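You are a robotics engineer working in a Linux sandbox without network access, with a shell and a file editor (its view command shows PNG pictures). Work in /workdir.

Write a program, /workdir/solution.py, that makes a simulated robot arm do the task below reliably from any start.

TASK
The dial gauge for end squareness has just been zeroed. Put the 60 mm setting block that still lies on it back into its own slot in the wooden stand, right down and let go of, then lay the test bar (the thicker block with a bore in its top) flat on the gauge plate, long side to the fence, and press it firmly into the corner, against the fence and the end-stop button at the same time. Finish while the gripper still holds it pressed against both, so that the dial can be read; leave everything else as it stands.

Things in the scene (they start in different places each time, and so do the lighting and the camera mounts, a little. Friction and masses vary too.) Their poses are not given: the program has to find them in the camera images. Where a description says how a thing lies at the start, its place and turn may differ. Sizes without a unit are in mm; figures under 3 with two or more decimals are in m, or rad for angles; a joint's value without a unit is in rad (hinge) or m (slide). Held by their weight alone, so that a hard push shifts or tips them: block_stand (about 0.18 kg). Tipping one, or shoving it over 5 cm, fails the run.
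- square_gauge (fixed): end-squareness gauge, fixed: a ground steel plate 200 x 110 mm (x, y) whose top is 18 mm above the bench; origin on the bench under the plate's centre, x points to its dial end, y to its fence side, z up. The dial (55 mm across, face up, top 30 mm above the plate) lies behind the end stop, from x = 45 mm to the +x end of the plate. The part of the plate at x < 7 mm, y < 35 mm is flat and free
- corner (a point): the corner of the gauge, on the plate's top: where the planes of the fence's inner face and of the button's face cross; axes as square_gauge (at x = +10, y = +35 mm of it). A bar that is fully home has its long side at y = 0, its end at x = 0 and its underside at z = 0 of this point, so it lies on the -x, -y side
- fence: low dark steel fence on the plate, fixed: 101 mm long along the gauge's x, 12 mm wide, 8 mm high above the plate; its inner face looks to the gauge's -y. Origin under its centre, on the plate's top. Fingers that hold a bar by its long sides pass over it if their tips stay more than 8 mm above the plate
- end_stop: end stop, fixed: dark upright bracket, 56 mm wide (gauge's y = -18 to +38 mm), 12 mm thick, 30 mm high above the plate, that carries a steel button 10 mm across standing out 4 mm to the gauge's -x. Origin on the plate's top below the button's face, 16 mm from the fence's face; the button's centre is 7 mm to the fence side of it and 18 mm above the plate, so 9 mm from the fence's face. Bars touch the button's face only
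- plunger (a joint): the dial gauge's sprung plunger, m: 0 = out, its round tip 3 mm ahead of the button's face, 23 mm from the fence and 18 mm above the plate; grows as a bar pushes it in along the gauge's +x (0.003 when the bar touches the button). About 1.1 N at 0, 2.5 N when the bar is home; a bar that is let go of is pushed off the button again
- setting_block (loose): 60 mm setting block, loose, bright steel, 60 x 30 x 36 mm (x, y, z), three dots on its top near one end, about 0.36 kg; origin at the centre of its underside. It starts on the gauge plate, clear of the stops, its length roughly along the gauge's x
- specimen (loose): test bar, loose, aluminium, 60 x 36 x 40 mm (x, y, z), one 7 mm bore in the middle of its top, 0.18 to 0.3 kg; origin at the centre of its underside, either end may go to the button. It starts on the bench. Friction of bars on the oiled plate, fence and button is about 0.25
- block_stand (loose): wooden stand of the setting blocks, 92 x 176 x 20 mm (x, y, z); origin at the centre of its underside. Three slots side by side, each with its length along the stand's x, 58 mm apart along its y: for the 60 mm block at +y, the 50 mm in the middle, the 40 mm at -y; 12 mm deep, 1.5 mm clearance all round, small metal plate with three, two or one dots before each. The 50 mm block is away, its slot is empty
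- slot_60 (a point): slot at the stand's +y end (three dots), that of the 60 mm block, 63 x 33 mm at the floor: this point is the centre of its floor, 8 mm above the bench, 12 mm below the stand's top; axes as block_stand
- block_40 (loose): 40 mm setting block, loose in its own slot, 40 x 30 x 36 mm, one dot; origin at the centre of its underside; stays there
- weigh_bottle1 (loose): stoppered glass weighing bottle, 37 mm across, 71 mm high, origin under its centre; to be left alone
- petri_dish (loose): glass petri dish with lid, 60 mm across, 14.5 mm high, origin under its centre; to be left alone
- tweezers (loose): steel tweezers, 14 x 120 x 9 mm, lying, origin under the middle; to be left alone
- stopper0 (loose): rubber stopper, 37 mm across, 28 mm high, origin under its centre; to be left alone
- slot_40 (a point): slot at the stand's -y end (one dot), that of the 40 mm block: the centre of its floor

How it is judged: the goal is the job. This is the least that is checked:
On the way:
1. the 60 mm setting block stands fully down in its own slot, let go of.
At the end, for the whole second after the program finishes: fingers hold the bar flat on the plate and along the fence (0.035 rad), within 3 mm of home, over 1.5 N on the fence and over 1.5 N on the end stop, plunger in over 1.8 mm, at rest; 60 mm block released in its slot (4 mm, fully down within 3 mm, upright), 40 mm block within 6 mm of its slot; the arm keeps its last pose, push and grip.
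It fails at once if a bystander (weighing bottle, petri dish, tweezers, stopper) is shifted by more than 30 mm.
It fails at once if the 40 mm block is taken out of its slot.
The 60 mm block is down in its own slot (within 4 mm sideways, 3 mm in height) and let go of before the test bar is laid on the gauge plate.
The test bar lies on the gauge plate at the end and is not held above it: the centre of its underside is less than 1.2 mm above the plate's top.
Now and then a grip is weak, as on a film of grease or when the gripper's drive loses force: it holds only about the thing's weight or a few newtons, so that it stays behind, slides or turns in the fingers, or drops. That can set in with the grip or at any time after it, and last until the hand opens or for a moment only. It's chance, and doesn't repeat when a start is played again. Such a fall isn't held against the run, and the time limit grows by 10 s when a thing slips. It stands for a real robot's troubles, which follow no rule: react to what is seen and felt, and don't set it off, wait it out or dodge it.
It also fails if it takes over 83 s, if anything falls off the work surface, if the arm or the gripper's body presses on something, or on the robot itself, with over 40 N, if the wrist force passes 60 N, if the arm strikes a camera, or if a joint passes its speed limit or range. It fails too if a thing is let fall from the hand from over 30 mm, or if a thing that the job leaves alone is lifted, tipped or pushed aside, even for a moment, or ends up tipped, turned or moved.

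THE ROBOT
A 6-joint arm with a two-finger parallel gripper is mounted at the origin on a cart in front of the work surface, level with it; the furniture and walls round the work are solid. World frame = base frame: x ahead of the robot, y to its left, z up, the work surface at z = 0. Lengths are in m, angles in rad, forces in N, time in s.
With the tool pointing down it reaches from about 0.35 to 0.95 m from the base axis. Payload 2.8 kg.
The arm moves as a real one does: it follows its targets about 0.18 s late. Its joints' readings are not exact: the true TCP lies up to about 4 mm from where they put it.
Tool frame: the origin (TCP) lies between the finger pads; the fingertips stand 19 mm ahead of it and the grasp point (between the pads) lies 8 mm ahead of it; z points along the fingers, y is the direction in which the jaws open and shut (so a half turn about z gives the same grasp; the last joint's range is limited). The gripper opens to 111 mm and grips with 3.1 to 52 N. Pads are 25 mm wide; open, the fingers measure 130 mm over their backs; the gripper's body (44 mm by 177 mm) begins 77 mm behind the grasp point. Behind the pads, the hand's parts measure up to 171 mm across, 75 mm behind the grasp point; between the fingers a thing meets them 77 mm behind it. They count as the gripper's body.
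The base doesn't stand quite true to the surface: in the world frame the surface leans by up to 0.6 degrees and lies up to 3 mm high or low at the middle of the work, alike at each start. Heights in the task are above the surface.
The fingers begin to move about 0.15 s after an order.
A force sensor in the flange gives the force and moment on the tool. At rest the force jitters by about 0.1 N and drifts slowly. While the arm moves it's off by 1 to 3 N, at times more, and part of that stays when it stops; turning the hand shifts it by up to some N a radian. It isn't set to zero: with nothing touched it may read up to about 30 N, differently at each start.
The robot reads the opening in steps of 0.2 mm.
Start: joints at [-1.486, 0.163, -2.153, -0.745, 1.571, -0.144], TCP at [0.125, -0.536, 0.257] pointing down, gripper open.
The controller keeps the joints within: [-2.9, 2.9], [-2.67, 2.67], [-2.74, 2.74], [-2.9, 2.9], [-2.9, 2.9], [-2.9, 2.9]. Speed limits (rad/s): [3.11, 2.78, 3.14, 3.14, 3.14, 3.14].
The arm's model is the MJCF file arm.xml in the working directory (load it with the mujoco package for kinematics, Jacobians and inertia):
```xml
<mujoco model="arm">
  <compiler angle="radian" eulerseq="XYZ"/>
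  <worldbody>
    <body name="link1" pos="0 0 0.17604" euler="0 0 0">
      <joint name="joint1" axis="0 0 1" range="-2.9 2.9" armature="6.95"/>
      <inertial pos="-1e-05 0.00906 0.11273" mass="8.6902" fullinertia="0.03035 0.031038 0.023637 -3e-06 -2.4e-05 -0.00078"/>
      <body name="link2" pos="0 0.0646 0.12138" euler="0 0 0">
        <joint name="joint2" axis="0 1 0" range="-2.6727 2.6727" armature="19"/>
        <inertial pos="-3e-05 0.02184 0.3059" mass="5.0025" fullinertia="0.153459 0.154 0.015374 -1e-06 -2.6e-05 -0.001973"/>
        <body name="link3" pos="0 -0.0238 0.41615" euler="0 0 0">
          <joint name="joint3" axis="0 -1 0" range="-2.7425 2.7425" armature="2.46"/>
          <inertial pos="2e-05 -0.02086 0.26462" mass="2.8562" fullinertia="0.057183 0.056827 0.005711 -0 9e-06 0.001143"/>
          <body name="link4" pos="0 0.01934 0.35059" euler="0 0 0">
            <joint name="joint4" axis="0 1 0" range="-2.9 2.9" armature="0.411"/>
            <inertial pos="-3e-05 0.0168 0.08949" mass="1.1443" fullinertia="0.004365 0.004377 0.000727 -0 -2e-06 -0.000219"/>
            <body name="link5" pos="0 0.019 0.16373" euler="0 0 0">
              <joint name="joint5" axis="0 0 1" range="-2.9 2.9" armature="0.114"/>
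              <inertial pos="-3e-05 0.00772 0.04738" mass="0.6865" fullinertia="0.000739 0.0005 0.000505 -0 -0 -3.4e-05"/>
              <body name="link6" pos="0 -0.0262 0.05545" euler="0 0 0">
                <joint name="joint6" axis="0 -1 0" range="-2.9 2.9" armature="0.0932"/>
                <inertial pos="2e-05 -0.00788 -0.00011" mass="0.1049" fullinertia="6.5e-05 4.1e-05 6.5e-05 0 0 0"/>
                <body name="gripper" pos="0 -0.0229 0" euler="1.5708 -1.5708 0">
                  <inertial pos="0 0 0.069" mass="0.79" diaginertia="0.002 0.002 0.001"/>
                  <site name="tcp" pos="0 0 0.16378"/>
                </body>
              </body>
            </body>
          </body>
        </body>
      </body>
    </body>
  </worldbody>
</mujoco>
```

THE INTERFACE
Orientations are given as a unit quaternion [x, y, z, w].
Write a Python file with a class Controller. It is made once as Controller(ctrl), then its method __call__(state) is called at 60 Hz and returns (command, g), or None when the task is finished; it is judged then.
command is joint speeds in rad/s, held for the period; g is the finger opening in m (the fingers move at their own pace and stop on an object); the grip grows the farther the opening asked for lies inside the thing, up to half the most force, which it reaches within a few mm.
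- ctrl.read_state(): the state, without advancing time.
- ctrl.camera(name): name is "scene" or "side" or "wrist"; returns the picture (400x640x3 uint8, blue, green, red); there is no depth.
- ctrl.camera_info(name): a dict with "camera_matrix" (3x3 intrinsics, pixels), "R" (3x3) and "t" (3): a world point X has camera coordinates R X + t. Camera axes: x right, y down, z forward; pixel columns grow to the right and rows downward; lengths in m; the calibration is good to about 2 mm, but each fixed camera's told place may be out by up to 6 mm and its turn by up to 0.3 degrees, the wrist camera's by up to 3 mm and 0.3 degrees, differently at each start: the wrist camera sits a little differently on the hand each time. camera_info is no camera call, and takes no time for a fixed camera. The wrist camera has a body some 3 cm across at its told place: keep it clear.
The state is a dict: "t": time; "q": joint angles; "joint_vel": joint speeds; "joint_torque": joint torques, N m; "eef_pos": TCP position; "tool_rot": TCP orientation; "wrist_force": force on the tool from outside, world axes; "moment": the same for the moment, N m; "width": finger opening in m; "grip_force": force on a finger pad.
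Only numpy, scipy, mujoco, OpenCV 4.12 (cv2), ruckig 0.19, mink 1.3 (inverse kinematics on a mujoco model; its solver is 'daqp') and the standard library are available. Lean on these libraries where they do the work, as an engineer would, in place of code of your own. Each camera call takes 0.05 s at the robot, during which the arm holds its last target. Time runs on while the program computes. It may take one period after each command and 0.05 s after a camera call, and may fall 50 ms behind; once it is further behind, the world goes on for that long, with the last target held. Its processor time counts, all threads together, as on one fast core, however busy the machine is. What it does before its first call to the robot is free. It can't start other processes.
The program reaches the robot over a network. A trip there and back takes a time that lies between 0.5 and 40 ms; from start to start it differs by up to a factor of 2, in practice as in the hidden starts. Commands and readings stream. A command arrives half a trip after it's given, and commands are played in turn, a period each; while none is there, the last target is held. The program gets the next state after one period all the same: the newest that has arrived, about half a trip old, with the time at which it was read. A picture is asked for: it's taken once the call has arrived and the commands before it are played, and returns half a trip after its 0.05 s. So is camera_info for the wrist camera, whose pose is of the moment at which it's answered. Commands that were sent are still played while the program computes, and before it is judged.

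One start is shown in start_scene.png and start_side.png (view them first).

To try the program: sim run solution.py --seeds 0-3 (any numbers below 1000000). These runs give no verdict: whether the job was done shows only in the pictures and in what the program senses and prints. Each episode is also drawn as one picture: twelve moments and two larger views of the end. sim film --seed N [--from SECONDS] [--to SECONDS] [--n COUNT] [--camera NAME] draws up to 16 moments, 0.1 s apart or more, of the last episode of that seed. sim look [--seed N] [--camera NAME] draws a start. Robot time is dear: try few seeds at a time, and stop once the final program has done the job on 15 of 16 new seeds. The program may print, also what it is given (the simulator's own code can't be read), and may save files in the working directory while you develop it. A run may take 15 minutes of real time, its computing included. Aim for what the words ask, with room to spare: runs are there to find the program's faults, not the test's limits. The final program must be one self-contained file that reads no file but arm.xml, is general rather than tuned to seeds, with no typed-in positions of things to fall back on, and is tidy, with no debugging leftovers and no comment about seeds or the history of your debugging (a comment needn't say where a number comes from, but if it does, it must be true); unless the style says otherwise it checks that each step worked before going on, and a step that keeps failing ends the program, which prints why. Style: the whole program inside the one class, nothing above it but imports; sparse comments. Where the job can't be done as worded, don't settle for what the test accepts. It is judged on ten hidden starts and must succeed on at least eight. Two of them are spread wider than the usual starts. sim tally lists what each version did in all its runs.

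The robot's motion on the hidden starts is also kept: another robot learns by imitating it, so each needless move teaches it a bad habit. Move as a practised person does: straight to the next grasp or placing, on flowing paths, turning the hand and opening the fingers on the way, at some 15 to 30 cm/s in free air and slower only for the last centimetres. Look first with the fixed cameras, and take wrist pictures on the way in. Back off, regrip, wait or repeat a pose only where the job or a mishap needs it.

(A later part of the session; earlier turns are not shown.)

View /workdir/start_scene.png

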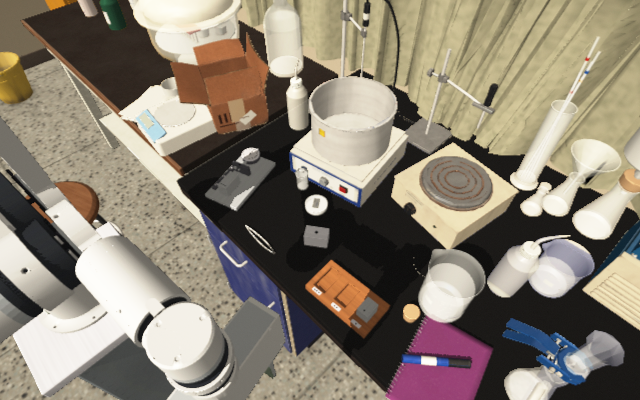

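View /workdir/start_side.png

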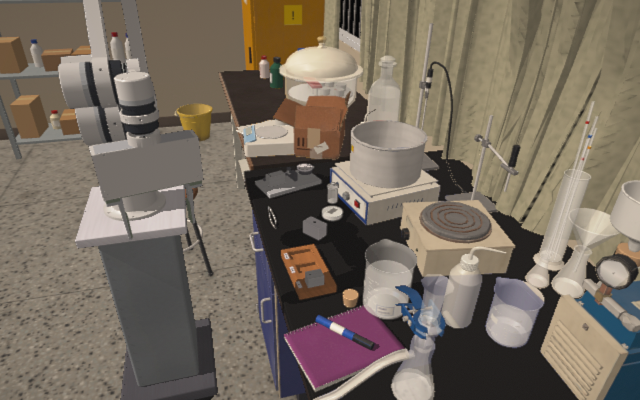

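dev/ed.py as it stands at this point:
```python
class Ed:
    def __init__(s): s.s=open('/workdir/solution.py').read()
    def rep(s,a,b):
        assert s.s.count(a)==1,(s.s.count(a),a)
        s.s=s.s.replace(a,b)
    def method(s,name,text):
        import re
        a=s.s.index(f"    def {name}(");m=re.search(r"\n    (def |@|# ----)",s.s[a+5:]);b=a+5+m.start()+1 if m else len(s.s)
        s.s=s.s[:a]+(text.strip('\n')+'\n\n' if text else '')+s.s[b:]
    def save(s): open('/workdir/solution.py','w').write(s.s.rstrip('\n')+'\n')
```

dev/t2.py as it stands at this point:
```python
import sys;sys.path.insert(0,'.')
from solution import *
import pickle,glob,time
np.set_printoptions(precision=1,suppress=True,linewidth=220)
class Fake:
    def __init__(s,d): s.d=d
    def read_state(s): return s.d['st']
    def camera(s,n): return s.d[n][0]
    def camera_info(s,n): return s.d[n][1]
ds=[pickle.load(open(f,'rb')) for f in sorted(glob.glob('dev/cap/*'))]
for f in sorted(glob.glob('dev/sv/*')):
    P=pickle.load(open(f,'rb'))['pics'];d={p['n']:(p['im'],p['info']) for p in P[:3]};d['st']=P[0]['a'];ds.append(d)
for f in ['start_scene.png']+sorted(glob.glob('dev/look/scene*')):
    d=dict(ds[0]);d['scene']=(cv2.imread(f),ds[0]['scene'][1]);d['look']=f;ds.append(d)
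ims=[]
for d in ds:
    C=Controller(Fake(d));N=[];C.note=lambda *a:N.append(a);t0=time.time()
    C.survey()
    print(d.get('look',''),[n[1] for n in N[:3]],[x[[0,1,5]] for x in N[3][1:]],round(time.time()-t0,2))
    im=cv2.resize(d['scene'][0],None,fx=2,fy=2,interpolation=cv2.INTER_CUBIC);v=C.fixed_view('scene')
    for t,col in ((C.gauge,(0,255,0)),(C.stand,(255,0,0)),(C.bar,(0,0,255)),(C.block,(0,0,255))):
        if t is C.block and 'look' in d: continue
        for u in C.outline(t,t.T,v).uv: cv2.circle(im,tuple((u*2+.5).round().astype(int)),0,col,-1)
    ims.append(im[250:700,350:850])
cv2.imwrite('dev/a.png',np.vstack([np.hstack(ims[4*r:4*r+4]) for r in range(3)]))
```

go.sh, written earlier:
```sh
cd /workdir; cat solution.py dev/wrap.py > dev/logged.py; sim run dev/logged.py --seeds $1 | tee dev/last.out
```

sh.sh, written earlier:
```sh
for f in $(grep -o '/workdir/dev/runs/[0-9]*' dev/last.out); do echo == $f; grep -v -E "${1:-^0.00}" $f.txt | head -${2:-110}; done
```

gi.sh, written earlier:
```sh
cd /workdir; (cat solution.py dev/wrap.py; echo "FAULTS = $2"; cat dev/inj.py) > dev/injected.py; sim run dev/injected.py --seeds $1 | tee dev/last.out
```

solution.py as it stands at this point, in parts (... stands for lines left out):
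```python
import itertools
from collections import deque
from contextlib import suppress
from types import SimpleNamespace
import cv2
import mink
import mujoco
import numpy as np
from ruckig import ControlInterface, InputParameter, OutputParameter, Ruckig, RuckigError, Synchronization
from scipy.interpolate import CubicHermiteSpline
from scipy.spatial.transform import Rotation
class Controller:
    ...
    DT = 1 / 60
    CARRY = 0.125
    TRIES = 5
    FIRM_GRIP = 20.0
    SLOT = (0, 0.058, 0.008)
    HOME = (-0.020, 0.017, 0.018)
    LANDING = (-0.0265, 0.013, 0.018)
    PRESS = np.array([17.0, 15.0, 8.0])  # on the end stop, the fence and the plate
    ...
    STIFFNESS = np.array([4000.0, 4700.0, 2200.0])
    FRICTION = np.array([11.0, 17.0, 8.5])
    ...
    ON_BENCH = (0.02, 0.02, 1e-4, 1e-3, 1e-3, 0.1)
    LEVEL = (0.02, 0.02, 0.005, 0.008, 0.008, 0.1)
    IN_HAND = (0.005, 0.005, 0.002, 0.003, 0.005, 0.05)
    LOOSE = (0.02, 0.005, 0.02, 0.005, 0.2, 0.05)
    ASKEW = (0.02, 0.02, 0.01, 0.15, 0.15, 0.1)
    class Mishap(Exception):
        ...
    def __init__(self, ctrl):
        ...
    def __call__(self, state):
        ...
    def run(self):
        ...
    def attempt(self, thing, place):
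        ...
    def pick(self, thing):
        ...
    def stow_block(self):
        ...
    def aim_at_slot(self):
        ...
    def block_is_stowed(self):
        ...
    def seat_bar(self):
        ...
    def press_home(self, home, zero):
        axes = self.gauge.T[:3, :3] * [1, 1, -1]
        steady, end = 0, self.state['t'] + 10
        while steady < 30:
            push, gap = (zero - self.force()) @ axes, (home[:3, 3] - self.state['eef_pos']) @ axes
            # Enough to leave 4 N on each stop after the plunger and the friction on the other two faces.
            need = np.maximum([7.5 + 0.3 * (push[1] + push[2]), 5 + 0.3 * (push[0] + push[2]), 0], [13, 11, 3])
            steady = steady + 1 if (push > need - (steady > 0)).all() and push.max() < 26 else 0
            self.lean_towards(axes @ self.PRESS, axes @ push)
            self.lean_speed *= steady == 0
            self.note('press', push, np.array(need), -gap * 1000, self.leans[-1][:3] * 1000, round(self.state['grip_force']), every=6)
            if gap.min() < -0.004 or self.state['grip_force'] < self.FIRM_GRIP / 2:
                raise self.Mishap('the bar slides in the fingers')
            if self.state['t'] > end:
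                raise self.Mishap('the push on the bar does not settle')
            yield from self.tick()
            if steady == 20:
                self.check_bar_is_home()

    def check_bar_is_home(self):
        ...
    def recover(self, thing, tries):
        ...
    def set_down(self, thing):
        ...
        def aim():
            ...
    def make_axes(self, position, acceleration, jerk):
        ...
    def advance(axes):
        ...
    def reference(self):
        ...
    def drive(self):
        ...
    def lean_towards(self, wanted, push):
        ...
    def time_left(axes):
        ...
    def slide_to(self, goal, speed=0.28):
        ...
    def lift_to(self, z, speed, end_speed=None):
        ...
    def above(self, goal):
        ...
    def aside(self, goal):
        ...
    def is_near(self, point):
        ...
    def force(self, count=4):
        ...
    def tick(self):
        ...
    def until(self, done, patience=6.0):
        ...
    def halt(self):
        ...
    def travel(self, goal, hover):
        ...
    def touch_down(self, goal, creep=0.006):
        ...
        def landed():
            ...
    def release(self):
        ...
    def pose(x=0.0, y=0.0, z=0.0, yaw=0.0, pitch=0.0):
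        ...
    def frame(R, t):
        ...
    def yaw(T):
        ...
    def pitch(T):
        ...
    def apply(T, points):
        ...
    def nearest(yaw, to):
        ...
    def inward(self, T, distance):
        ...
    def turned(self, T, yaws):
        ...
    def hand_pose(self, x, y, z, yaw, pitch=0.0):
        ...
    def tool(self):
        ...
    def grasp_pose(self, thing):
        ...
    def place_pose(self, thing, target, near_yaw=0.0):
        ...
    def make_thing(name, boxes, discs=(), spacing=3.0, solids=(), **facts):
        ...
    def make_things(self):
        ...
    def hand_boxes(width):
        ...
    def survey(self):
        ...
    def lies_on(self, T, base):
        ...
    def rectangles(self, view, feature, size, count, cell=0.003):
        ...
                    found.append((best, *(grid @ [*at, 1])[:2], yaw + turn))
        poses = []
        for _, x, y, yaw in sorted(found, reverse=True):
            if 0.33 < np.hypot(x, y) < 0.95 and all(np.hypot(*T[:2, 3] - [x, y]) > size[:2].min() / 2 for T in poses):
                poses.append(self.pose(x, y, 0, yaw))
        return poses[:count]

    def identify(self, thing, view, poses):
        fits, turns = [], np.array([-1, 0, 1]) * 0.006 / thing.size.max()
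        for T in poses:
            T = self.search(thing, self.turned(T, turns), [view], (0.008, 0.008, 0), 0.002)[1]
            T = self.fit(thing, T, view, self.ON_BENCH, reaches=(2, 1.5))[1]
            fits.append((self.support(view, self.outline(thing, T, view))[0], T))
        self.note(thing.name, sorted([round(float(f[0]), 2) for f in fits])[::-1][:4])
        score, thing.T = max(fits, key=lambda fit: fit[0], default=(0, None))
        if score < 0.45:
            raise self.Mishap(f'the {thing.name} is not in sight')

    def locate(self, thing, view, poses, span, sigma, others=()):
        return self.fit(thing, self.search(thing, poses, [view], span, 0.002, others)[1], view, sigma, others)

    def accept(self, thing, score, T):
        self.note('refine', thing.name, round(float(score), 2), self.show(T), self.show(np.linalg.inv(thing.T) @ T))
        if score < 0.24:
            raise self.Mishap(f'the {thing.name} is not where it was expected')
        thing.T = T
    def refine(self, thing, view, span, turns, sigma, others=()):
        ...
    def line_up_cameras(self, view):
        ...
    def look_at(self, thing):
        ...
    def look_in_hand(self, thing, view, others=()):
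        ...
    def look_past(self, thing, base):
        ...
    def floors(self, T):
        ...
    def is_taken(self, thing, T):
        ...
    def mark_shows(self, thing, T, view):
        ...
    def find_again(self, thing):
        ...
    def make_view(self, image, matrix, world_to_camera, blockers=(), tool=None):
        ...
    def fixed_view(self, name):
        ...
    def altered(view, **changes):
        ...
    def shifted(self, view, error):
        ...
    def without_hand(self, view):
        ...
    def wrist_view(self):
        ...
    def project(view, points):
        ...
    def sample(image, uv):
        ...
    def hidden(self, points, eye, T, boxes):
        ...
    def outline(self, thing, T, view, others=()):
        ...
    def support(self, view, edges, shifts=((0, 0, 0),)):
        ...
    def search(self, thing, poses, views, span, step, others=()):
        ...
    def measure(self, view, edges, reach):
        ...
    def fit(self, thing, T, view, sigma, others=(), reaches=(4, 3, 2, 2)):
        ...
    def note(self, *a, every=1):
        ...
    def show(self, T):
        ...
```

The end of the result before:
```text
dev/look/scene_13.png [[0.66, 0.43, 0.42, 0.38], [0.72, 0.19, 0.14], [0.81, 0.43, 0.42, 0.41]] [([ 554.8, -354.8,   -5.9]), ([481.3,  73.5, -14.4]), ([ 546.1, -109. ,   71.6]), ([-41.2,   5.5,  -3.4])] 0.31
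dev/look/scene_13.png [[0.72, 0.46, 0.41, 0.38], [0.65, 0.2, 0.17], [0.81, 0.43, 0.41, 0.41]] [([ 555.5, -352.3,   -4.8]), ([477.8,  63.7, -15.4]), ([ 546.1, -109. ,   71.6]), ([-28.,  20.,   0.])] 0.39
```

```bash
cd /workdir && cat > dev/e15.py <<'EOF'
from ed import Ed
e=Ed()
e.method('identify','''
    def identify(self, thing, view, poses):
        def match(T, span, turns):
            T = self.search(thing, self.turned(T, turns / thing.size.max()), [view], (span, span, 0), 0.002)[1]
            T = self.fit(thing, T, view, self.ON_BENCH, reaches=(2, 1.5))[1]
            return self.support(view, self.outline(thing, T, view))[0], T

        fits = [match(T, 0.008, np.linspace(-0.006, 0.006, 3)) for T in poses]
        score, T = max(fits, key=lambda fit: fit[0], default=(0, None))
        self.note(thing.name, sorted([round(float(f[0]), 2) for f in fits])[::-1][:4])
        if score < 0.45:
            raise self.Mishap(f'the {thing.name} is not in sight')
        thing.T = max((score, T), match(T, 0.016, np.linspace(-0.009, 0.009, 7)), key=lambda fit: fit[0])[1]
''')
e.save()
EOF
cd dev && python e15.py && cd .. && python dev/t2.py > dev/after.txt; sed 's/array//g' dev/after.txt | cut -c1-200 | grep -E '_13|_1[0-2]'; python - <<'EOF'
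import re,numpy as np
def rd(f): return np.array([[float(x) for a in re.findall(r'array\(\[(.*?)\]\)',l) for x in a.split(',')]+[float(l.split()[-1])] for l in open(f)])
a,b=rd('dev/before.txt'),rd('dev/after.txt');d=a-b;d[:,[2,5,8,11]]=(d[:,[2,5,8,11]]+90)%180-90
np.set_printoptions(precision=1,suppress=True,linewidth=200);print(np.abs(d).max(0),b[:,-1].max());print(np.abs(d[:12]).max(0))
S=[[eval(t) for t in re.findall(r'\[([0-9., ]+)\]',l.split('[array')[0])] for l in open('dev/after.txt')]
for k in range(3): print(min(s[k][0] for s in S),min(s[k][0]-s[k][1] for s in S if len(s[k])>1))
EOF
```

```text
dev/look/scene_10.png [[0.64, 0.46, 0.35, 0.33], [0.85, 0.12, 0.11], [0.82, 0.43, 0.41, 0.34]] [([490.7,  62.6,  -9.1]), ([ 480.7, -395.7,   15.2]), ([ 540.5, -228.2,   51.5]), ([-40.,  10.,  -0.])] 0
dev/look/scene_11.png [[0.66, 0.54, 0.36, 0.33], [0.86, 0.37, 0.2], [0.81, 0.43, 0.38, 0.33]] [([528.1,  59.4, -14.9]), ([ 463.6, -480.1,  -10.5]), ([ 572. , -257.6,   98.3]), ([-54.6,   1.7,   3.4])]
dev/look/scene_12.png [[0.77, 0.42, 0.33, 0.32], [0.63, 0.19, 0.11], [0.83, 0.4, 0.35, 0.33]] [([ 565.7, -411.7,   -9.6]), ([499.5,  10.8, -12.2]), ([ 585.9, -279.6,  172.8]), ([-51.3, -14.2,   6.9])]
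dev/look/scene_13.png [[0.72, 0.46, 0.41, 0.38], [0.65, 0.2, 0.17], [0.81, 0.43, 0.41, 0.41]] [([ 555.5, -352.3,   -4.8]), ([483.1,  81.1, -14.5]), ([ 546.3, -109. ,   72.6]), ([-28.,  20.,   0.])] 0.
[ 0.9  2.5  1.1  3.4 15.9  0.6  0.2  0.1  1.7 13.2 14.5  3.5  0.1] 0.43
[0.3 0.6 0.4 0.2 0.1 0.1 0.1 0.1 1.3 2.  1.9 3.5 0.1]
0.59 0.12
0.63 0.35
0.75 0.29000000000000004
```

```bash
cd /workdir && bash dev/go.sh 12-13 ; bash dev/sh.sh 'down|in hand|cand|press' 70 | cut -c1-230
```

```text
seed 12: ran (20.78 s, 0.42 s of it while the program computed)
  peaks (forces smoothed over 0.04 s; joint_speed as a share of its limit): {'wrist_N': 29.84, 'joint_speed': 0.25}
  printed:
    /workdir/dev/runs/246069891
    Done: the block is in its slot and the bar is pressed home.
seed 13: ran (25.49 s, 0.42 s of it while the program computed)
  peaks (forces smoothed over 0.04 s; joint_speed as a share of its limit): {'wrist_N': 33.89, 'joint_speed': 0.62}
  printed:
    /workdir/dev/runs/246069730
    Done: the block is in its slot and the bar is pressed home.
seed 12 drawn, picture: /workdir/pics/film_35_12.png
seed 13 drawn, picture: /workdir/pics/film_35_13.png
2 run
== /workdir/dev/runs/246069891
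0.00 gauge [0.75, 0.43, 0.31, 0.29]
0.00 stand [0.83, 0.41, 0.18]
0.00 bar [0.83, 0.4, 0.36, 0.33]
0.00 survey [ 548.6 -431.8   -0.    -0.     0.   -10.9] [489.8 -16.4  -0.   -0.    0.  -13.4] [ 570.  -304.7   -0.    -0.     0.   170.8] [-40.   2.  18.  -0.   0.   0.]
0.00 in slot [ 113.8 -448.    10.    -0.     0.     2.5]
2.57 refine gauge 0.67 [ 552.7 -427.7   -5.5    0.1    0.3  -10.8] [ 3.2  4.8 -5.5  0.1  0.3  0.2]
2.57 refine block 0.59 [ 511.  -420.1   12.7    0.1    0.3  -15.8] [-2.5 -2.3 -0.  -0.   0.  -5. ]
6.67 refine stand 0.77 [491.9 -12.8   0.6   0.    0.1 -13. ] [-1.8 -0.9  0.6  0.   0.1  0.5]
6.67 refine block 0.72 [505.4  36.   90.    0.2  -0.3 -13.4] [-0.9  0.7  0.6  0.   0.   0.1]
7.22 refine stand 0.55 [492.2 -12.9   0.6  -0.    0.2 -13. ] [ 0.3 -0.   0.  -0.   0.1 -0. ]
7.22 refine block 0.67 [499.7  43.4  41.3   0.    1.  -13.3] [ 0.4 -0.1  0.5 -0.   0.1 -0.1]
9.39 refine stand 0.81 [492.  -13.    0.4  -0.    0.5 -12.9] [-0.2 -0.1 -0.2 -0.   0.2  0. ]
9.39 refine block 0.57 [506.7  43.5   8.2   0.1   0.3 -12.6] [ 1.1  0.   0.8  0.  -0.   0.3]
9.39 in slot [ 1.6  0.3 -0.1  0.2 -0.1  0.3]
11.53 refine bar 0.81 [ 572.1 -301.1   -2.8   -0.    -0.1  171.2] [ 1.8  0.7 -2.8 -0.  -0.1  0.4]
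14.27 refine gauge 0.6 [ 552.  -428.4   -4.8    0.2    0.4  -11. ] [-0.5 -0.8  0.7  0.1  0.1 -0.2]
14.27 refine bar 0.7 [ 533.2 -403.1   80.4    0.1    0.1  169.1] [ 0.2 -0.7 -0.6 -0.  -0.  -0.2]
19.30 refine gauge 0.54 [ 552.1 -428.7   -4.6    0.2    0.4  -10.9] [ 0.1 -0.3  0.2 -0.1  0.   0.1]
19.30 refine bar 0.65 [ 534.7 -408.6   13.9    0.5   -0.5  169.3] [ 0.2  0.  -0.2 -0.  -0.   0.1]
19.30 home [  -0.9   -0.5    0.3    0.7   -0.1 -179.8]
== /workdir/dev/runs/246069730
0.00 gauge [0.74, 0.44, 0.35, 0.34]
0.00 stand [0.86, 0.21, 0.18]
0.00 bar [0.82, 0.44, 0.42, 0.3]
0.00 survey [ 539.5 -382.1   -0.     0.     0.    -8.4] [485.6  42.2  -0.    0.    0.  -17.3] [ 538.6 -147.3   -0.     0.    -0.    70. ] [-38.6   2.7  18.    0.    0.   -6.9]
0.00 in slot [ 139.  -450.4   10.    -0.     0.     2.1]
2.60 refine gauge 0.65 [ 543.2 -383.1   -5.4    0.1    0.1   -7.9] [ 3.8 -0.5 -5.4  0.1  0.1  0.5]
2.60 refine block 0.51 [ 503.8 -374.7   12.7    0.1    0.1  -13.4] [-1.5  0.1 -0.  -0.  -0.   1.3]
6.71 refine stand 0.69 [487.2  38.3   0.9  -0.    0.1 -16.8] [-1.1 -3.4  0.9 -0.   0.1  0.5]
6.71 refine block 0.62 [497.6  86.4  87.6   0.2   0.1 -17.3] [-1.3 -1.2  0.6 -0.   0.  -0.4]
7.25 refine stand 0.65 [487.2  38.4   0.9  -0.    0.4 -16.8] [-0.1  0.1  0.  -0.   0.3  0. ]
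7.25 refine block 0.71 [503.   93.8  44.8   0.2   0.3 -17. ] [ 0.1 -0.   0.3 -0.   0.   0.1]
9.51 refine stand 0.78 [487.3  38.5   0.9  -0.    0.6 -16.9] [ 0.1  0.2 -0.  -0.   0.2 -0.1]
9.51 refine block 0.59 [505.5  93.6   8.3   0.2   0.1 -16.7] [1.1 0.2 0.9 0.  0.  0.1]
9.51 in slot [ 1.4  0.  -0.5  0.3 -0.5  0.2]
11.32 refine bar 0.82 [ 542.1 -150.3   -3.1   -0.    -0.3   70.4] [-1.9 -0.4 -3.1 -0.  -0.3  0.4]
14.53 refine gauge 0.61 [ 542.5 -384.7   -4.8    0.2    0.1   -8.3] [-0.4 -1.7  0.6  0.   0.  -0.4]
14.53 refine bar 0.68 [ 522.9 -361.5   84.4   -0.4   -0.9   -4.5] [-0.2 -1.6  1.1 -0.  -0.  -0.4]
24.00 refine gauge 0.55 [ 542.6 -383.9   -4.4    0.1    0.1   -8. ] [-0.   0.9  0.4 -0.1  0.   0.3]
24.00 refine bar 0.64 [ 524.6 -364.4   14.1   -0.6    0.1   -7.6] [-0.5 -0.  -0.6 -0.   0.   0.3]
24.00 home [-0.6 -0.2  0.5 -0.7 -0.   0.4]
```

```bash
cd /workdir && grep -E 'press|down' dev/runs/246069730.txt | awk '$1>14' | cut -c1-120; cat dev/ps.py
```

```text
15.45 down [-6.6 -3.4 10.3] [0.1 0.5 0.4]
15.55 down [-6.6 -3.4  7.9] [-0.4  0.4  0.2]
15.65 down [-6.8 -3.2  5.5] [-0.2 -0.5 -0.2]
15.75 down [-6.5 -3.4  3.5] [ 0.1  0.3 -0.6]
15.85 down [-5.7 -4.2  2.3] [ 0.5 -0.2 -0.2]
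15.95 down [-5.1 -4.8  1.6] [-0.3  0.4  0. ]
16.05 down [-3.5 -4.2  1.5] [-1.   0.1  2.6]
16.05 press [1.  0.  2.6] [13. 11.  3.] [-2.8 -4.7 -1.5] [0. 0. 0.] 26
16.15 press [1.9 1.  5.2] [13. 11.  3.] [-1.5 -3.4 -1.4] [1.8 0.2 0.3] 26
16.25 press [3.1 1.4 6.6] [13. 11.  3.] [-0.6 -2.3 -1.4] [2.7 0.1 0.6] 26
16.35 press [7.7 2.2 6.7] [13. 11.  3.] [-0.4 -1.7 -1.4] [3.2 0.1 0.6] 26
16.45 press [10.4  2.7  7.5] [13. 11.  3.] [-0.4 -1.4 -1.3] [3.9 0.2 0.4] 26
16.55 press [11.7  2.8  7.8] [13. 11.  3.] [-0.3 -1.3 -1.3] [4.6 0.2 0.2] 26
16.65 press [13.1  3.2  8.2] [13.  11.4  3. ] [-0.3 -1.2 -1.3] [ 5.1  0.3 -0.7] 26
16.75 press [14.8  2.7  7.6] [13.  11.7  3. ] [-0.2 -0.9 -1.3] [ 5.7  0.3 -3.1] 26
16.85 press [15.6  3.1  7.3] [13.  11.9  3. ] [-0.2 -0.8 -1.3] [ 6.3  0.6 -5.5] 26
16.95 press [16.4  3.3  8. ] [13.  12.3  3. ] [-0.1 -0.6 -1.3] [ 6.8  0.7 -6.1] 26
17.05 press [17.6  4.1  8.2] [13.  12.7  3. ] [-0.1 -0.6 -1.2] [ 7.2  0.8 -6.6] 26
17.15 press [18.9  4.5  8.6] [13.  13.3  3. ] [-0.1 -0.5 -1.3] [ 7.7  0.9 -7.3] 26
17.25 press [20.1  4.7  9.8] [13. 14.  3.] [-0.1 -0.4 -1.3] [ 8.   1.  -7.7] 26
17.35 press [21.1  4.8 10.3] [13.  14.4  3. ] [-0.1 -0.4 -1.3] [ 8.4  1.  -8.3] 26
17.45 press [20.1  5.3 12.5] [13.  14.8  3. ] [-0.1 -0.2 -1.2] [ 8.7  1.  -8.8] 26
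17.55 press [20.7  6.1 18. ] [14.7 16.6  3. ] [-0.1 -0.  -1.2] [ 9.1 -2.1 -8.7] 26
17.65 press [21.4  6.8 20.1] [15.6 17.5  3. ] [-0.1  0.  -1.2] [ 9.3 -3.8 -8.7] 26
17.75 press [21.5  6.7 20.6] [15.7 17.6  3. ] [-0.1  0.1 -1.2] [ 9.5 -3.6 -8.8] 26
17.85 press [22.1  7.3 21. ] [16.  17.9  3. ] [-0.1  0.1 -1.2] [ 9.8 -4.2 -8.7] 26
17.95 press [23.9  7.1 22.2] [16.3 18.8  3. ] [-0.1  0.2 -1.2] [10.  -5.  -8.8] 26
18.05 press [23.6  7.4 22.2] [16.4 18.7  3. ] [-0.   0.2 -1.2] [10.1 -5.2 -8.9] 26
18.15 press [23.8  7.7 22.3] [16.5 18.8  3. ] [-0.   0.2 -1.2] [10.3 -5.6 -8.9] 26
18.25 press [25.4  7.9 23.3] [16.8 19.6  3. ] [-0.   0.2 -1.2] [10.4 -6.2 -9. ] 26
18.35 press [25.1  7.8 23.1] [16.8 19.5  3. ] [-0.   0.2 -1.2] [10.5 -6.6 -9.1] 26
18.45 press [25.1  8.2 23.1] [16.9 19.5  3. ] [-0.   0.3 -1.2] [10.7 -7.1 -9.1] 26
18.55 press [25.2  7.9 22.1] [16.5 19.2  3. ] [-0.   0.3 -1.2] [10.8 -7.5 -9.2] 26
18.65 press [19.4  6.5 15. ] [14.  15.3  3. ] [-0.1  0.9 -1.3] [11.1 -7.6 -9.5] 26
18.75 press [18.  10.1 10.5] [13.7 13.6  3. ] [-0.1  1.  -1.3] [11.4 -7.6 -9.6] 26
18.85 press [17.8 10.3 10.8] [13.8 13.6  3. ] [-0.1  1.  -1.3] [11.5 -7.7 -9.7] 26
18.95 press [17.4 10.  11.4] [13.9 13.6  3. ] [-0.1  1.  -1.3] [11.7 -7.8 -9.7] 26
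19.05 press [17.4 10.1 11.5] [14.  13.7  3. ] [-0.1  1.  -1.3] [11.9 -7.9 -9.8] 26
19.15 press [17.4 10.  11.3] [13.9 13.6  3. ] [-0.1  1.  -1.3] [12.1 -8.  -9.9] 26
19.25 press [17.4 10.  11.3] [13.9 13.6  3. ] [-0.1  1.  -1.3] [12.3 -8.1 -9.9] 26
19.35 press [17.4 10.  11.5] [13.9 13.7  3. ] [-0.1  1.  -1.3] [ 12.5  -8.2 -10. ] 26
19.45 press [19.  12.3 12. ] [14.8 14.3  3. ] [-0.1  1.  -1.3] [ 12.7  -8.3 -10.1] 26
19.55 press [19.  13.3 12.1] [15.1 14.3  3. ] [-0.   1.1 -1.3] [ 12.6  -8.4 -10. ] 26
19.65 press [19.1 13.5 12.1] [15.2 14.4  3. ] [-0.1  1.1 -1.3] [ 12.6  -8.5 -10. ] 26
19.75 press [19.2 13.4 12.1] [15.1 14.4  3. ] [-0.1  1.1 -1.3] [ 12.7  -8.7 -10. ] 26
19.85 press [18.8 13.6 11.7] [15.1 14.2  3. ] [-0.1  1.1 -1.3] [ 12.7  -8.8 -10. ] 26
19.95 press [15.4 14.   1.9] [13. 11.  3.] [-0.   1.1 -1.4] [ 12.7  -8.8 -10. ] 26
20.05 press [15.4 13.9  1.7] [13. 11.  3.] [-0.1  1.1 -1.4] [ 12.8  -3.5 -10.5] 26
20.15 press [15.2 14.1  1.6] [13. 11.  3.] [-0.1  1.1 -1.4] [ 12.9  -1.8 -10.7] 26
20.25 press [11.1 16.2  2.6] [13.1 11.   3. ] [-0.1  1.1 -1.4] [ 13.   -2.3 -10.5] 26
20.35 press [11.2 15.9  2.5] [13. 11.  3.] [-0.1  1.1 -1.4] [ 13.1  -1.5 -10.2] 26
20.45 press [11.2 16.1  2.7] [13.2 11.   3. ] [-0.1  1.1 -1.4] [ 13.1  -0.7 -10.2] 26
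20.55 press [11.2 16.1  2.6] [13.1 11.   3. ] [-0.1  1.1 -1.4] [ 13.2  -0.7 -10. ] 26
20.65 press [11.3 16.   2.7] [13.1 11.   3. ] [-0.1  1.1 -1.4] [13.3 -0.4 -9.9] 26
20.75 press [11.  16.   2.6] [13.1 11.   3. ] [-0.1  1.1 -1.4] [13.4 -0.  -9.7] 26
20.85 press [11.3 16.1  2.6] [13.1 11.   3. ] [-0.1  1.1 -1.4] [13.5  0.1 -9.6] 26
20.95 press [11.3 16.   2.6] [13.1 11.   3. ] [-0.1  1.1 -1.4] [13.5  0.2 -9.4] 26
21.05 press [11.2 16.2  2.7] [13.2 11.   3. ] [-0.1  1.1 -1.4] [13.6  0.3 -9.3] 26
21.15 press [11.1 16.2  2.6] [13.1 11.   3. ] [-0.1  1.1 -1.4] [13.7  0.5 -9.1] 26
21.25 press [11.9 16.9  3.1] [13.5 11.   3. ] [-0.1  1.2 -1.4] [13.8  0.6 -9. ] 26
21.35 press [12.9 18.8  4.2] [14.4 11.   3. ] [-0.1  1.2 -1.4] [13.6  0.6 -8.3] 26
21.45 press [12.8 19.1  4.3] [14.5 11.   3. ] [-0.1  1.2 -1.4] [13.5  0.7 -7.1] 26
21.55 press [13.  19.1  4.4] [14.5 11.   3. ] [-0.1  1.2 -1.4] [13.5  0.8 -6.4] 26
21.65 press [12.9 18.9  4.2] [14.4 11.   3. ] [-0.1  1.2 -1.4] [13.4  0.8 -5.9] 26
21.75 press [12.9 18.9  4.2] [14.4 11.   3. ] [-0.1  1.2 -1.4] [13.3  0.9 -5.3] 26
21.85 press [12.9 18.9  4.4] [14.5 11.   3. ] [-0.1  1.2 -1.4] [13.2  1.  -4.8] 26
21.95 press [13.  19.1  4.3] [14.5 11.   3. ] [-0.1  1.2 -1.4] [13.1  1.  -4.3] 26
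22.05 press [12.8 18.9  4.4] [14.5 11.   3. ] [-0.1  1.2 -1.4] [13.   1.1 -3.9] 26
22.15 press [12.8 19.1  4.4] [14.5 11.   3. ] [-0.1  1.2 -1.4] [13.   1.1 -3.5] 26
22.25 press [12.9 19.1  4.3] [14.5 11.   3. ] [-0.1  1.2 -1.4] [12.9  1.2 -3.1] 26
22.35 press [12.9 19.1  4.4] [14.6 11.   3. ] [-0.1  1.2 -1.4] [12.8  1.3 -2.9] 26
22.45 press [12.8 19.   4.4] [14.5 11.   3. ] [-0.1  1.2 -1.4] [12.7  1.3 -2.6] 26
22.55 press [12.8 19.1  4.4] [14.6 11.   3. ] [-0.1  1.2 -1.4] [12.6  1.4 -2.4] 26
22.65 press [12.9 19.1  4.1] [14.5 11.   3. ] [-0.1  1.2 -1.4] [12.5  1.5 -2.1] 26
22.75 press [12.8 18.9  4.4] [14.5 11.   3. ] [-0.1  1.2 -1.4] [12.4  1.5 -1.9] 26
22.85 press [12.9 18.9  4.5] [14.5 11.   3. ] [-0.1  1.2 -1.4] [12.4  1.6 -1.6] 26
22.95 press [12.9 18.9  4.3] [14.5 11.   3. ] [-0.1  1.2 -1.4] [12.3  1.6 -1.4] 26
23.05 press [12.9 18.9  4.3] [14.5 11.   3. ] [-0.1  1.2 -1.4] [12.2  1.7 -1.2] 26
23.15 press [12.7 19.   4.2] [14.5 11.   3. ] [-0.1  1.2 -1.4] [12.1  1.8 -0.9] 26
23.25 press [12.9 19.   4.2] [14.5 11.   3. ] [-0.1  1.2 -1.4] [12.   1.8 -0.7] 26
23.35 press [12.9 19.1  4.2] [14.5 11.   3. ] [-0.1  1.2 -1.4] [12.   1.9 -0.4] 26
23.45 press [12.9 18.9  4.3] [14.5 11.   3. ] [-0.1  1.2 -1.4] [11.9  2.  -0.2] 26
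23.55 press [13.  19.   4.5] [14.6 11.   3. ] [-0.1  1.2 -1.4] [11.8  2.   0. ] 26
23.65 press [17.4 16.5  4.6] [13.8 11.6  3. ] [-0.   1.2 -1.5] [11.8  2.   0.1] 26
23.75 press [17.4 16.4  4.6] [13.8 11.6  3. ] [-0.   1.2 -1.4] [11.8  2.   0.1] 26
23.85 press [17.6 16.5  4.8] [13.9 11.7  3. ] [-0.   1.2 -1.5] [11.8  2.   0.1] 26
24.03 press [17.5 16.5  4.7] [13.9 11.7  3. ] [-0.   1.2 -1.4] [11.8  2.   0.1] 26
24.13 press [17.7 16.4  4.7] [13.8 11.7  3. ] [-0.   1.2 -1.4] [11.8  2.   0.1] 26
# local stand-in: arm with dry friction, PD servo and delay pushing a sphere into a corner
import sys;sys.path.insert(0,'.')
from solution import *
np.set_printoptions(precision=1,suppress=True,linewidth=200)
def trial(xy,yaw,seed,verbose=False):
    rng=np.random.default_rng(seed);fr=np.array([14,21.5,10.4,4.3,1,.7])*rng.uniform(.88,1.15,6);kp=np.array([4000,4700,2200,700,320,400]);kd=np.array([180,280,100,17,8,5])
    x=open('arm.xml').read().replace('<worldbody>',f'<option timestep="0.00208333333" integrator="implicitfast" cone="elliptic" noslip_iterations="5"/><default><geom friction=".25" solref="{rng.choice([.006,.015,.03])} 1"/></default><worldbody><body pos="{xy[0]} {xy[1]} .052" euler="0 0 {yaw}"><geom type="box" size=".01 .05 .05" pos=".02 0 0"/><geom type="box" size=".05 .01 .05" pos="0 .02 0"/><geom type="box" size=".05 .05 .01" pos="0 0 -.02"/></body>').replace('<site name="tcp" pos="0 0 0.16378"/>','<site name="tcp" pos="0 0 0.16378"/><geom size=".01" pos="0 0 0.16378" mass="0"/>')
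    m=mujoco.MjModel.from_xml_string(x);m.dof_frictionloss[:]=fr;m.dof_damping[:]=kd;d=mujoco.MjData(m)
    class F:
        def read_state(s): return dict(q=np.array([0,.7,-2.3,-1.4,1.57,0]),eef_pos=np.zeros(3),tool_rot=[1,0,0,0],width=.036)
    C=Controller(F());C.gauge.T=C.pose(*xy,0,yaw);home=C.hand_pose(*xy,.052,yaw);start=C.pose(*(C.gauge.T[:3,:3]@(np.array([-.001,-.001,0])+rng.uniform(-.0008,.0008,3)*[1,1,0])))@home
    C.reach_task.set_target(mink.SE3.from_matrix(start))
    for _ in range(300): C.arm.integrate_inplace(mink.solve_ik(C.arm,[C.reach_task],C.DT,'daqp',damping=1e-7,limits=C.limits),C.DT)
    C.plane.now.current_position=C.plane.now.target_position=[*start[:2,3],yaw,0];C.lift.now.current_position=C.lift.now.target_position=[start[2,3]]
    d.qpos[:]=C.arm.q;I=fr*rng.uniform(-.9,.9,6);cmd=C.arm.q.copy();r=cmd.copy();Q=deque([cmd.copy()]*8);C.check_bar_is_home=lambda:0;C.job=C.press_home(home,np.zeros(3));tau=np.zeros(6);peak=0
    mujoco.mj_forward(m,d);tau=d.qfrc_bias+I
    if verbose: C.note=lambda *a,every=1:print(round(d.time,2),*a) if round(d.time*60)%6==0 else 0
    for k in range(700):
        Fw=np.zeros(3);N=np.zeros(3)
        for i in range(d.ncon):
            f=np.zeros(6);mujoco.mj_contactForce(m,d,i,f);c=d.contact[i];w=c.frame.reshape(3,3).T@f[:3];Fw+=w if c.geom2==3 else -w;N[min(c.geom1,c.geom2)]=f[0]
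        peak=max(peak,np.linalg.norm(Fw))
        try: o=C(dict(t=d.time,q=d.qpos.copy(),eef_pos=d.site_xpos[0].copy(),wrist_force=Fw+rng.normal(0,.3,3),joint_torque=tau,width=.036,grip_force=26))
        except C.Mishap as e: return str(e)
        if o is None: return round(d.time,1),round(peak),N
        cmd=cmd+o[0]/60;Q.append(cmd);u=Q.popleft()
        for _ in range(8):
            r+=(u-r)*.00208/.08;d.qfrc_applied[:]=d.qfrc_bias+kp*(r-d.qpos)+I;mujoco.mj_step(m,d);tau=d.qfrc_applied-kd*d.qvel

def job(p):
    Controller.PRESS=np.array(p[0],float);Controller.DB,Controller.G,Controller.U,Controller.FR=p[1:]
    R=[trial(xy,yaw,s+int(yaw*100)+50) for xy,yaw in (((.48,-.42),.27),((.48,.07),-.24),((.44,.03),.3),((.55,-.4),-.3),((.46,-.45),.5),((.5,.0),0)) for s in range(5)]
    ok=[r for r in R if not isinstance(r,str)];t=np.array([r[0] for r in ok])
    return p,'fail',len(R)-len(ok),'t',t.mean().round(1),t.max(),'peak',max(r[1] for r in ok),'minN',np.min([r[2] for r in ok],0)
if __name__=='__main__':
    from multiprocessing import Pool
    P=[(pr,db,g,u,fr) for pr in ((17,15,8),(20,17,8)) for db in (.5,1,1.8) for g,u in ((8,.8),(8,1),(4,.8),(4,1)) for fr in (1,)]
    for r in Pool(4).imap(job,P): print(*r,flush=True)
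```

```bash
cd /workdir && cat > dev/e16.py <<'EOF'
from ed import Ed
e=Ed()
e.rep("steady, end = 0, self.state['t'] + 10","steady, start = 0, self.state['t']")
e.rep("""            steady = steady + 1 if (push > need - (steady > 0)).all() and push.max() < 26 else 0
""","""            leeway = 1.3 if steady else np.clip(self.state['t'] - start - 2.5, 0, 1)
            steady = steady + 1 if (push > need - leeway).all() and push.max() < 26 else 0
""")
e.rep("if self.state['t'] > end:\n                raise self.Mishap('the push","if self.state['t'] > start + 10 and not steady:\n                raise self.Mishap('the push")
e.rep("# Enough to leave 4 N on each stop","# Enough to leave some 4 N on each stop")
e.save()
EOF
cd dev && python e16.py && cd .. && cp solution.py dev/noted.py && cat > dev/strip.py <<'EOF'
import re
s=open('/workdir/dev/noted.py').read()
s=s[:s.index("    def note(")].rstrip('\n')+'\n'
s=''.join(l for l in s.splitlines(True) if not l.strip().startswith('self.note('))
open('/workdir/solution.py','w').write(s)
EOF
python dev/strip.py; sed -i 's#cat solution.py#cat dev/noted.py#' dev/go.sh dev/gi.sh; sed -i 's#/workdir/solution.py#/workdir/dev/noted.py#g' dev/ed.py; awk 'length>125{print FILENAME": "FNR": "length}' solution.py; python -m pyflakes solution.py 2>&1 | head; sed -n 1,375p solution.py
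```

```text
solution.py: 600: 127
solution.py: 628: 126
solution.py: 630: 126
import itertools
from collections import deque
from contextlib import suppress
from types import SimpleNamespace

import cv2
import mink
import mujoco
import numpy as np
from ruckig import ControlInterface, InputParameter, OutputParameter, Ruckig, RuckigError, Synchronization
from scipy.interpolate import CubicHermiteSpline
from scipy.spatial.transform import Rotation


class Controller:
    """Puts the setting block back in its slot, then presses the test bar into the gauge's corner."""

    DT = 1 / 60
    CARRY = 0.125
    TRIES = 5
    FIRM_GRIP = 20.0
    SLOT = (0, 0.058, 0.008)
    HOME = (-0.020, 0.017, 0.018)
    LANDING = (-0.0265, 0.013, 0.018)
    PRESS = np.array([17.0, 15.0, 8.0])  # on the end stop, the fence and the plate

    # The first three joints: servo stiffness (N m/rad), and a little less than their dry friction (N m).
    STIFFNESS = np.array([4000.0, 4700.0, 2200.0])
    FRICTION = np.array([11.0, 17.0, 8.5])

    # Doubt in a pose before a fit: along the thing's x, y, z, then about them.
    ON_BENCH = (0.02, 0.02, 1e-4, 1e-3, 1e-3, 0.1)
    LEVEL = (0.02, 0.02, 0.005, 0.008, 0.008, 0.1)
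    IN_HAND = (0.005, 0.005, 0.002, 0.003, 0.005, 0.05)
    LOOSE = (0.02, 0.005, 0.02, 0.005, 0.2, 0.05)
    ASKEW = (0.02, 0.02, 0.01, 0.15, 0.15, 0.1)

    class Mishap(Exception):
        pass

    def __init__(self, ctrl):
        cv2.setNumThreads(1)
        self.ctrl = ctrl
        self.make_things()
        model = mujoco.MjModel.from_xml_path('arm.xml')
        self.arm = mink.Configuration(model)
        self.reach_task = mink.FrameTask('tcp', 'site', position_cost=1.0, orientation_cost=0.3)
        self.limits = [mink.ConfigurationLimit(model, gain=0.2, min_distance_from_limits=0.015),
                       mink.VelocityLimit(model, {f'joint{k}': 2.2 for k in range(1, 7)})]
        self.state = ctrl.read_state()
        self.arm.update(self.state['q'])
        tool = self.tool()
        self.plane = self.make_axes([*tool[:2, 3], self.yaw(tool), 0], [0.7, 0.7, 5, 3], [6, 6, 40, 30])
        self.lift = self.make_axes([tool[2, 3]], [0.8], [8])
        self.lift_speeds, self.leans, self.lean_speed = (0.1, 0.1), deque([np.zeros(6)], maxlen=15), None
        self.forces = deque(maxlen=12)
        self.opening = self.state['width']
        self.held, self.stayed_behind, self.scene_error = None, False, None
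        self.job = self.run()

    def __call__(self, state):
        self.state = state
        self.forces.append(state['wrist_force'])
        try:
            next(self.job)
        except StopIteration:
            return None
        return self.drive(), self.opening

    # ---- the job

    def run(self):
        try:
            self.survey()
            yield from self.attempt(self.block, self.stow_block)
            yield from self.attempt(self.bar, self.seat_bar)
            print('Done: the block is in its slot and the bar is pressed home.')
        except self.Mishap as why:
            print(f'Stopped: {why}')
            yield from self.halt()

    def attempt(self, thing, place):
        for tries in range(self.TRIES):
            try:
                if tries:
                    yield from self.recover(thing, tries)
                if thing is self.block and self.block_is_stowed():
                    return
                yield from self.pick(thing)
                yield from place()
                return
            except self.Mishap as why:
                print(f'{self.state["t"]:.1f} s: {why}')
                yield from self.halt()
        raise self.Mishap(f'the {thing.name} could not be placed in {self.TRIES} tries')

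    def pick(self, thing):
        self.opening, thing.origin = thing.width + 0.02, thing.T
        goal = self.grasp_pose(thing)
        if not self.is_near(goal[:3, 3]):
            yield from self.travel(goal, 0.04)
        self.look_at(thing)
        goal, thing.origin = self.grasp_pose(thing), thing.T
        self.slide_to(goal)
        yield from self.until(lambda: self.time_left(self.plane) < 0.25)
        self.lift_to(goal[2, 3], 0.12, 0.04)
        zero, end = self.force(12), self.state['t'] + 2
        while (self.time_left(self.lift) > 0 or abs(self.above(goal)) > 0.003) and self.state['t'] < end:
            yield
            if self.force()[2] - zero[2] > 12:
                self.lift_to(self.CARRY, 0.15)
                thing.grip_height += 0.003 * (self.above(goal) < 0.007)
                yield from self.until(lambda: self.above(goal) > 0.03, 1.0)
                raise self.Mishap(f'the hand met something on the way down to the {thing.name}')
        self.opening = thing.width - 0.012
        yield from self.until(lambda: self.state['grip_force'] > self.FIRM_GRIP, 0.9)
        if abs(self.state['width'] - thing.width) > 0.003:
            raise self.Mishap(f'the fingers did not close on the {thing.name}')
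        thing.in_hand, self.held = np.linalg.inv(self.tool()) @ thing.T, thing

    def stow_block(self):
        block, stand = self.block, self.stand
        for _ in range(3):
            # Coming in from the robot's side, the elbow does not reverse, and so does not stick, above the slot.
            goal = self.place_pose(block, stand.T @ self.pose(*self.SLOT))
            yield from self.travel(self.inward(goal, 0.007), 0.04)
            goal = self.aim_at_slot()
            yield from self.until(lambda: self.reference()[2] < goal[2, 3] + 0.026)
            goal = self.aim_at_slot()
            yield from self.until(lambda: self.reference()[2] < goal[2, 3] + 0.0155 and self.aside(goal) < 0.0007, 2.0)
            yield from self.touch_down(goal)
            if self.above(goal) < 0.003:
                break
            self.look_past(block, stand)
            if self.block_is_stowed():
                break
        else:
            raise self.Mishap('the block keeps catching on the rim of its slot')
        yield from self.release()
        view = self.wrist_view()
        self.refine(stand, view, 0.002, [0], self.LEVEL, [block])
        self.refine(block, view, 0.002, [0], self.IN_HAND)
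        if not self.block_is_stowed():
            raise self.Mishap('the block is not down in its slot')

    def aim_at_slot(self):
        self.look_past(self.block, self.stand)
        goal = self.place_pose(self.block, self.stand.T @ self.pose(*self.SLOT))
        if abs(self.pitch(goal)) > 0.6 or goal[2, 3] < self.stand.T[2, 3] + 0.04:
            raise self.Mishap('the block has moved too far in the fingers')
        self.slide_to(self.inward(goal, 0.0005))
        self.lift_to(goal[2, 3] + 0.014, 0.1, 0.022)
        return goal

    def block_is_stowed(self):
        error = np.linalg.inv(self.stand.T @ self.pose(*self.SLOT)) @ self.block.T
        x, y, z = error[:3, 3]
        return max(abs(x), abs(y), z) < 0.003 and error[2, 2] > np.cos(0.05) and abs(error[1, 0]) < 0.07

    def seat_bar(self):
        bar, gauge = self.bar, self.gauge
        yield from self.travel(self.place_pose(bar, gauge.T @ self.pose(*self.LANDING)), 0.045)
        self.look_past(bar, gauge)
        goal = self.place_pose(bar, gauge.T @ self.pose(*self.LANDING))
        if abs(self.pitch(goal)) > 0.1 or abs(goal[2, 3] - gauge.T[2, 3] - self.LANDING[2] - bar.grip_height) > 0.005:
            raise self.Mishap('the bar has moved too far in the fingers')
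        self.slide_to(goal)
        yield from self.until(lambda: self.time_left(self.plane) < 0.25)
        self.lift_to(goal[2, 3], 0.1, 0.02)
        yield from self.until(lambda: self.reference()[2] < goal[2, 3] + 0.0065)
        home = self.place_pose(bar, gauge.T @ self.pose(*self.HOME))
        self.slide_to(self.pose(*gauge.T[:3, :3] @ [-0.001, -0.001, 0]) @ home, 0.012)
        zero = yield from self.touch_down(home, 0.003)
        yield from self.press_home(home, zero)

    def press_home(self, home, zero):
        axes = self.gauge.T[:3, :3] * [1, 1, -1]
        steady, start = 0, self.state['t']
        while steady < 30:
            push, gap = (zero - self.force()) @ axes, (home[:3, 3] - self.state['eef_pos']) @ axes
            # Enough to leave some 4 N on each stop after the plunger and the friction on the other two faces.
            need = np.maximum([7.5 + 0.3 * (push[1] + push[2]), 5 + 0.3 * (push[0] + push[2]), 0], [13, 11, 3])
            leeway = 1.3 if steady else np.clip(self.state['t'] - start - 2.5, 0, 1)
            steady = steady + 1 if (push > need - leeway).all() and push.max() < 26 else 0
            self.lean_towards(axes @ self.PRESS, axes @ push)
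            self.lean_speed *= steady == 0
            if gap.min() < -0.004 or self.state['grip_force'] < self.FIRM_GRIP / 2:
                raise self.Mishap('the bar slides in the fingers')
            if self.state['t'] > start + 10 and not steady:
                raise self.Mishap('the push on the bar does not settle')
            yield from self.tick()
            if steady == 20:
                self.check_bar_is_home()

    def check_bar_is_home(self):
        self.look_past(self.bar, self.gauge)
        error = np.linalg.inv(self.gauge.T @ self.pose(*self.HOME)) @ self.bar.T
        if np.abs(error[:3, 3]).max() > 0.0025 or error[2, 2] < np.cos(0.03) or abs(error[1, 0]) > 0.025:
            raise self.Mishap('the bar does not lie squarely in the corner')

    # ---- mishaps

    def recover(self, thing, tries):
        if self.held:
            yield from self.set_down(thing)
            return
        self.opening = max(self.opening, thing.width + 0.02)
        yield from self.until(lambda: self.state['width'] > thing.width + 0.01, 1.0)
        if self.stayed_behind:
            thing.T, self.stayed_behind = thing.origin, False
            return
        lookout = self.hand_pose(*thing.T[:2, 3], self.CARRY + 0.01 * tries, self.reference()[3])
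        lookout = lookout @ self.pose(-0.02 * tries)
        yield from self.travel(lookout, 0)
        yield from self.until(lambda: self.aside(lookout) < 0.01 and self.above(lookout) > -0.01, 1.5)
        self.find_again(thing)

    def set_down(self, thing):
        """Lets go of the thing where it came from, or the bar on the plate if that is nearer."""
        spots = [thing.origin] + [self.gauge.T @ self.pose(*self.LANDING)] * (thing is self.bar)
        spot = min(spots, key=lambda T: np.linalg.norm(T[:2, 3] - self.state['eef_pos'][:2]))

        def aim():
            with suppress(self.Mishap):
                self.look_in_hand(thing, self.wrist_view())
            return self.place_pose(thing, spot, self.reference()[3])

        yield from self.tick()
        goal = aim()
        if self.aside(goal) > 0.02:
            yield from self.travel(goal, 0.04)
            goal = aim()
        self.slide_to(goal)
        if self.above(goal) > 0.004:
            self.lift_to(goal[2, 3] + 0.002, 0.1, 0.02)
            yield from self.until(lambda: self.reference()[2] < goal[2, 3] + 0.012)
            yield from self.touch_down(goal)
        yield from self.until(lambda: self.time_left(self.plane) <= 0 and self.aside(goal) < 0.003, 1.5)
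        yield from self.release()

    # ---- motion

    def make_axes(self, position, acceleration, jerk):
        n = len(position)
        axes = SimpleNamespace(planner=Ruckig(n, self.DT), now=InputParameter(n), next=OutputParameter(n), fresh=False)
        axes.now.current_position = axes.now.target_position = position
        axes.now.max_velocity, axes.now.max_acceleration, axes.now.max_jerk = [0.1] * n, acceleration, jerk
        return axes

    @staticmethod
    def advance(axes):
        now, axes.fresh = axes.now, False
        try:
            now.synchronization = Synchronization.Phase
            axes.planner.update(now, axes.next)
        except RuckigError:  # round-off can defeat the planner when an axis is all but there
            now.current_velocity, now.current_acceleration = np.round([now.current_velocity, now.current_acceleration], 6)
            now.synchronization = Synchronization.No
            axes.planner.update(now, axes.next)
        axes.next.pass_to_input(now)

    def reference(self):
        x, y, yaw, pitch = self.plane.now.current_position
        return np.array([x, y, self.lift.now.current_position[0], yaw, pitch])

    def drive(self):
        now = self.lift.now
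        wanted = np.clip(3.5 * abs(now.target_position[0] - now.current_position[0]), *self.lift_speeds)
        now.max_velocity = [max(wanted, abs(now.current_velocity[0]) - 0.5 * self.DT)]
        self.advance(self.plane)
        self.advance(self.lift)
        self.reach_task.set_target(mink.SE3.from_matrix(self.hand_pose(*self.reference())))
        speeds = mink.solve_ik(self.arm, [self.reach_task], self.DT, 'daqp', damping=1e-7, limits=self.limits)
        self.arm.integrate_inplace(speeds, self.DT)
        lean_speed, self.lean_speed = -4 * self.leans[-1] if self.lean_speed is None else self.lean_speed, None
        self.leans.append(self.leans[-1] + lean_speed * self.DT)
        return speeds + lean_speed

    def lean_towards(self, wanted, push):
        """Steers each big joint to its share of the wanted push, quickly crossing the band in which it sticks."""
        arm = mink.Configuration(self.arm.model, self.state['q'])
        mujoco.mj_forward(arm.model, arm.data)
        jacobian = np.zeros((3, 6))
        mujoco.mj_jacSite(arm.model, arm.data, jacobian, None, arm.model.site('tcp').id)
        error = (wanted - push) @ jacobian[:, :3]
        friction = (self.state['joint_torque'] - arm.data.qfrc_bias - push @ jacobian)[:3]
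        slack = np.maximum(self.FRICTION - np.sign(error) * friction, 0) * np.clip(np.abs(error) / 1.3 - 1, 0, 1)
        under_way = self.leans[-1] - self.leans[0]
        self.lean_speed = 7 * (np.r_[(error + np.sign(error) * slack) / self.STIFFNESS, 0, 0, 0] - 0.8 * under_way)

    @staticmethod
    def time_left(axes):
        return np.inf if axes.fresh else axes.next.trajectory.duration - axes.next.time

    def slide_to(self, goal, speed=0.28):
        way = goal[:2, 3] - self.reference()[:2]
        speed *= (np.abs(way).max() + 1e-6) / (np.linalg.norm(way) + 1e-6)
        self.plane.now.target_position = [*goal[:2, 3], self.yaw(goal), self.pitch(goal)]
        self.plane.now.max_velocity = [speed, speed, 1.5, 0.8]
        self.plane.fresh = True

    def lift_to(self, z, speed, end_speed=None):
        self.lift.now.target_position, self.lift_speeds = [z], (end_speed or speed, speed)
        self.lift.fresh = True

    def above(self, goal):
        return self.state['eef_pos'][2] - goal[2, 3]

    def aside(self, goal):
        return np.linalg.norm(self.state['eef_pos'][:2] - goal[:2, 3])

    def is_near(self, point):
        return np.linalg.norm(point - self.state['eef_pos']) < 0.025

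    def force(self, count=4):
        return np.mean(list(self.forces)[-count:], axis=0)

    def tick(self):
        yield
        thing = self.held
        if thing and self.state['width'] < thing.width - 0.004:
            self.held, self.stayed_behind = None, np.linalg.norm((thing.T - thing.origin)[:2, 3]) < 0.015
            if self.lift.now.current_velocity[0] < -0.002:
                self.lift_to(self.state['eef_pos'][2] + 0.003, 0.2)
                yield from self.until(lambda: self.time_left(self.lift) <= 0)
            raise self.Mishap(f'the {thing.name} slipped out of the fingers')
        if thing and self.state['grip_force'] > 0.5:
            thing.T = self.tool() @ thing.in_hand

    def until(self, done, patience=6.0):
        end = self.state['t'] + patience
        while not done() and self.state['t'] < end:
            yield from self.tick()

    def halt(self):
        for axes in (self.plane, self.lift):
            axes.now.control_interface = ControlInterface.Velocity
            axes.fresh = True
        while max(self.time_left(self.plane), self.time_left(self.lift)) > 0:
            yield
        for axes in (self.plane, self.lift):
            axes.now.control_interface = ControlInterface.Position
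            axes.now.target_position = axes.now.current_position

    def travel(self, goal, hover):
        """Up, across and down in one arc; returns as the hand comes in, bound for `hover` above the goal."""
        z = self.reference()[2]
        if z < self.CARRY:
            self.lift_to(self.CARRY, 0.2)
            while self.reference()[2] < min(z + 0.028, self.CARRY - 0.02):
                yield from self.tick()
                if self.held and self.state['grip_force'] < self.FIRM_GRIP:
                    raise self.Mishap(f'the grip on the {self.held.name} is weak')
        self.slide_to(goal)
        if z > self.CARRY:
            yield from self.until(lambda: self.time_left(self.plane) < 0.4 + (z - self.CARRY) / 0.2)
            self.lift_to(goal[2, 3] + hover, 0.2, 0.05)
        yield from self.until(lambda: self.time_left(self.plane) < 0.3)
        self.lift_to(goal[2, 3] + hover, 0.1, 0.05)
        yield from self.until(lambda: self.time_left(self.plane) < 0.02)

    def touch_down(self, goal, creep=0.006):
        """Lowers the held thing until it is felt to land; returns the force reading from just before."""
        readings = deque([self.force(12)], maxlen=20)

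        def landed():
            self.lift_to(goal[2, 3] - 0.004, np.clip(5 * (self.reference()[2] - goal[2, 3]), creep, 0.022))
            readings.append(self.force(12))
            return self.force()[2] - readings[0][2] > 2.5 or self.above(goal) < -0.003
        yield from self.until(landed, 3.5)
        self.lift_to(self.state['eef_pos'][2] - 0.0002, 0.02)
        return readings[0]

    def release(self):
        thing, self.held = self.held, None
```

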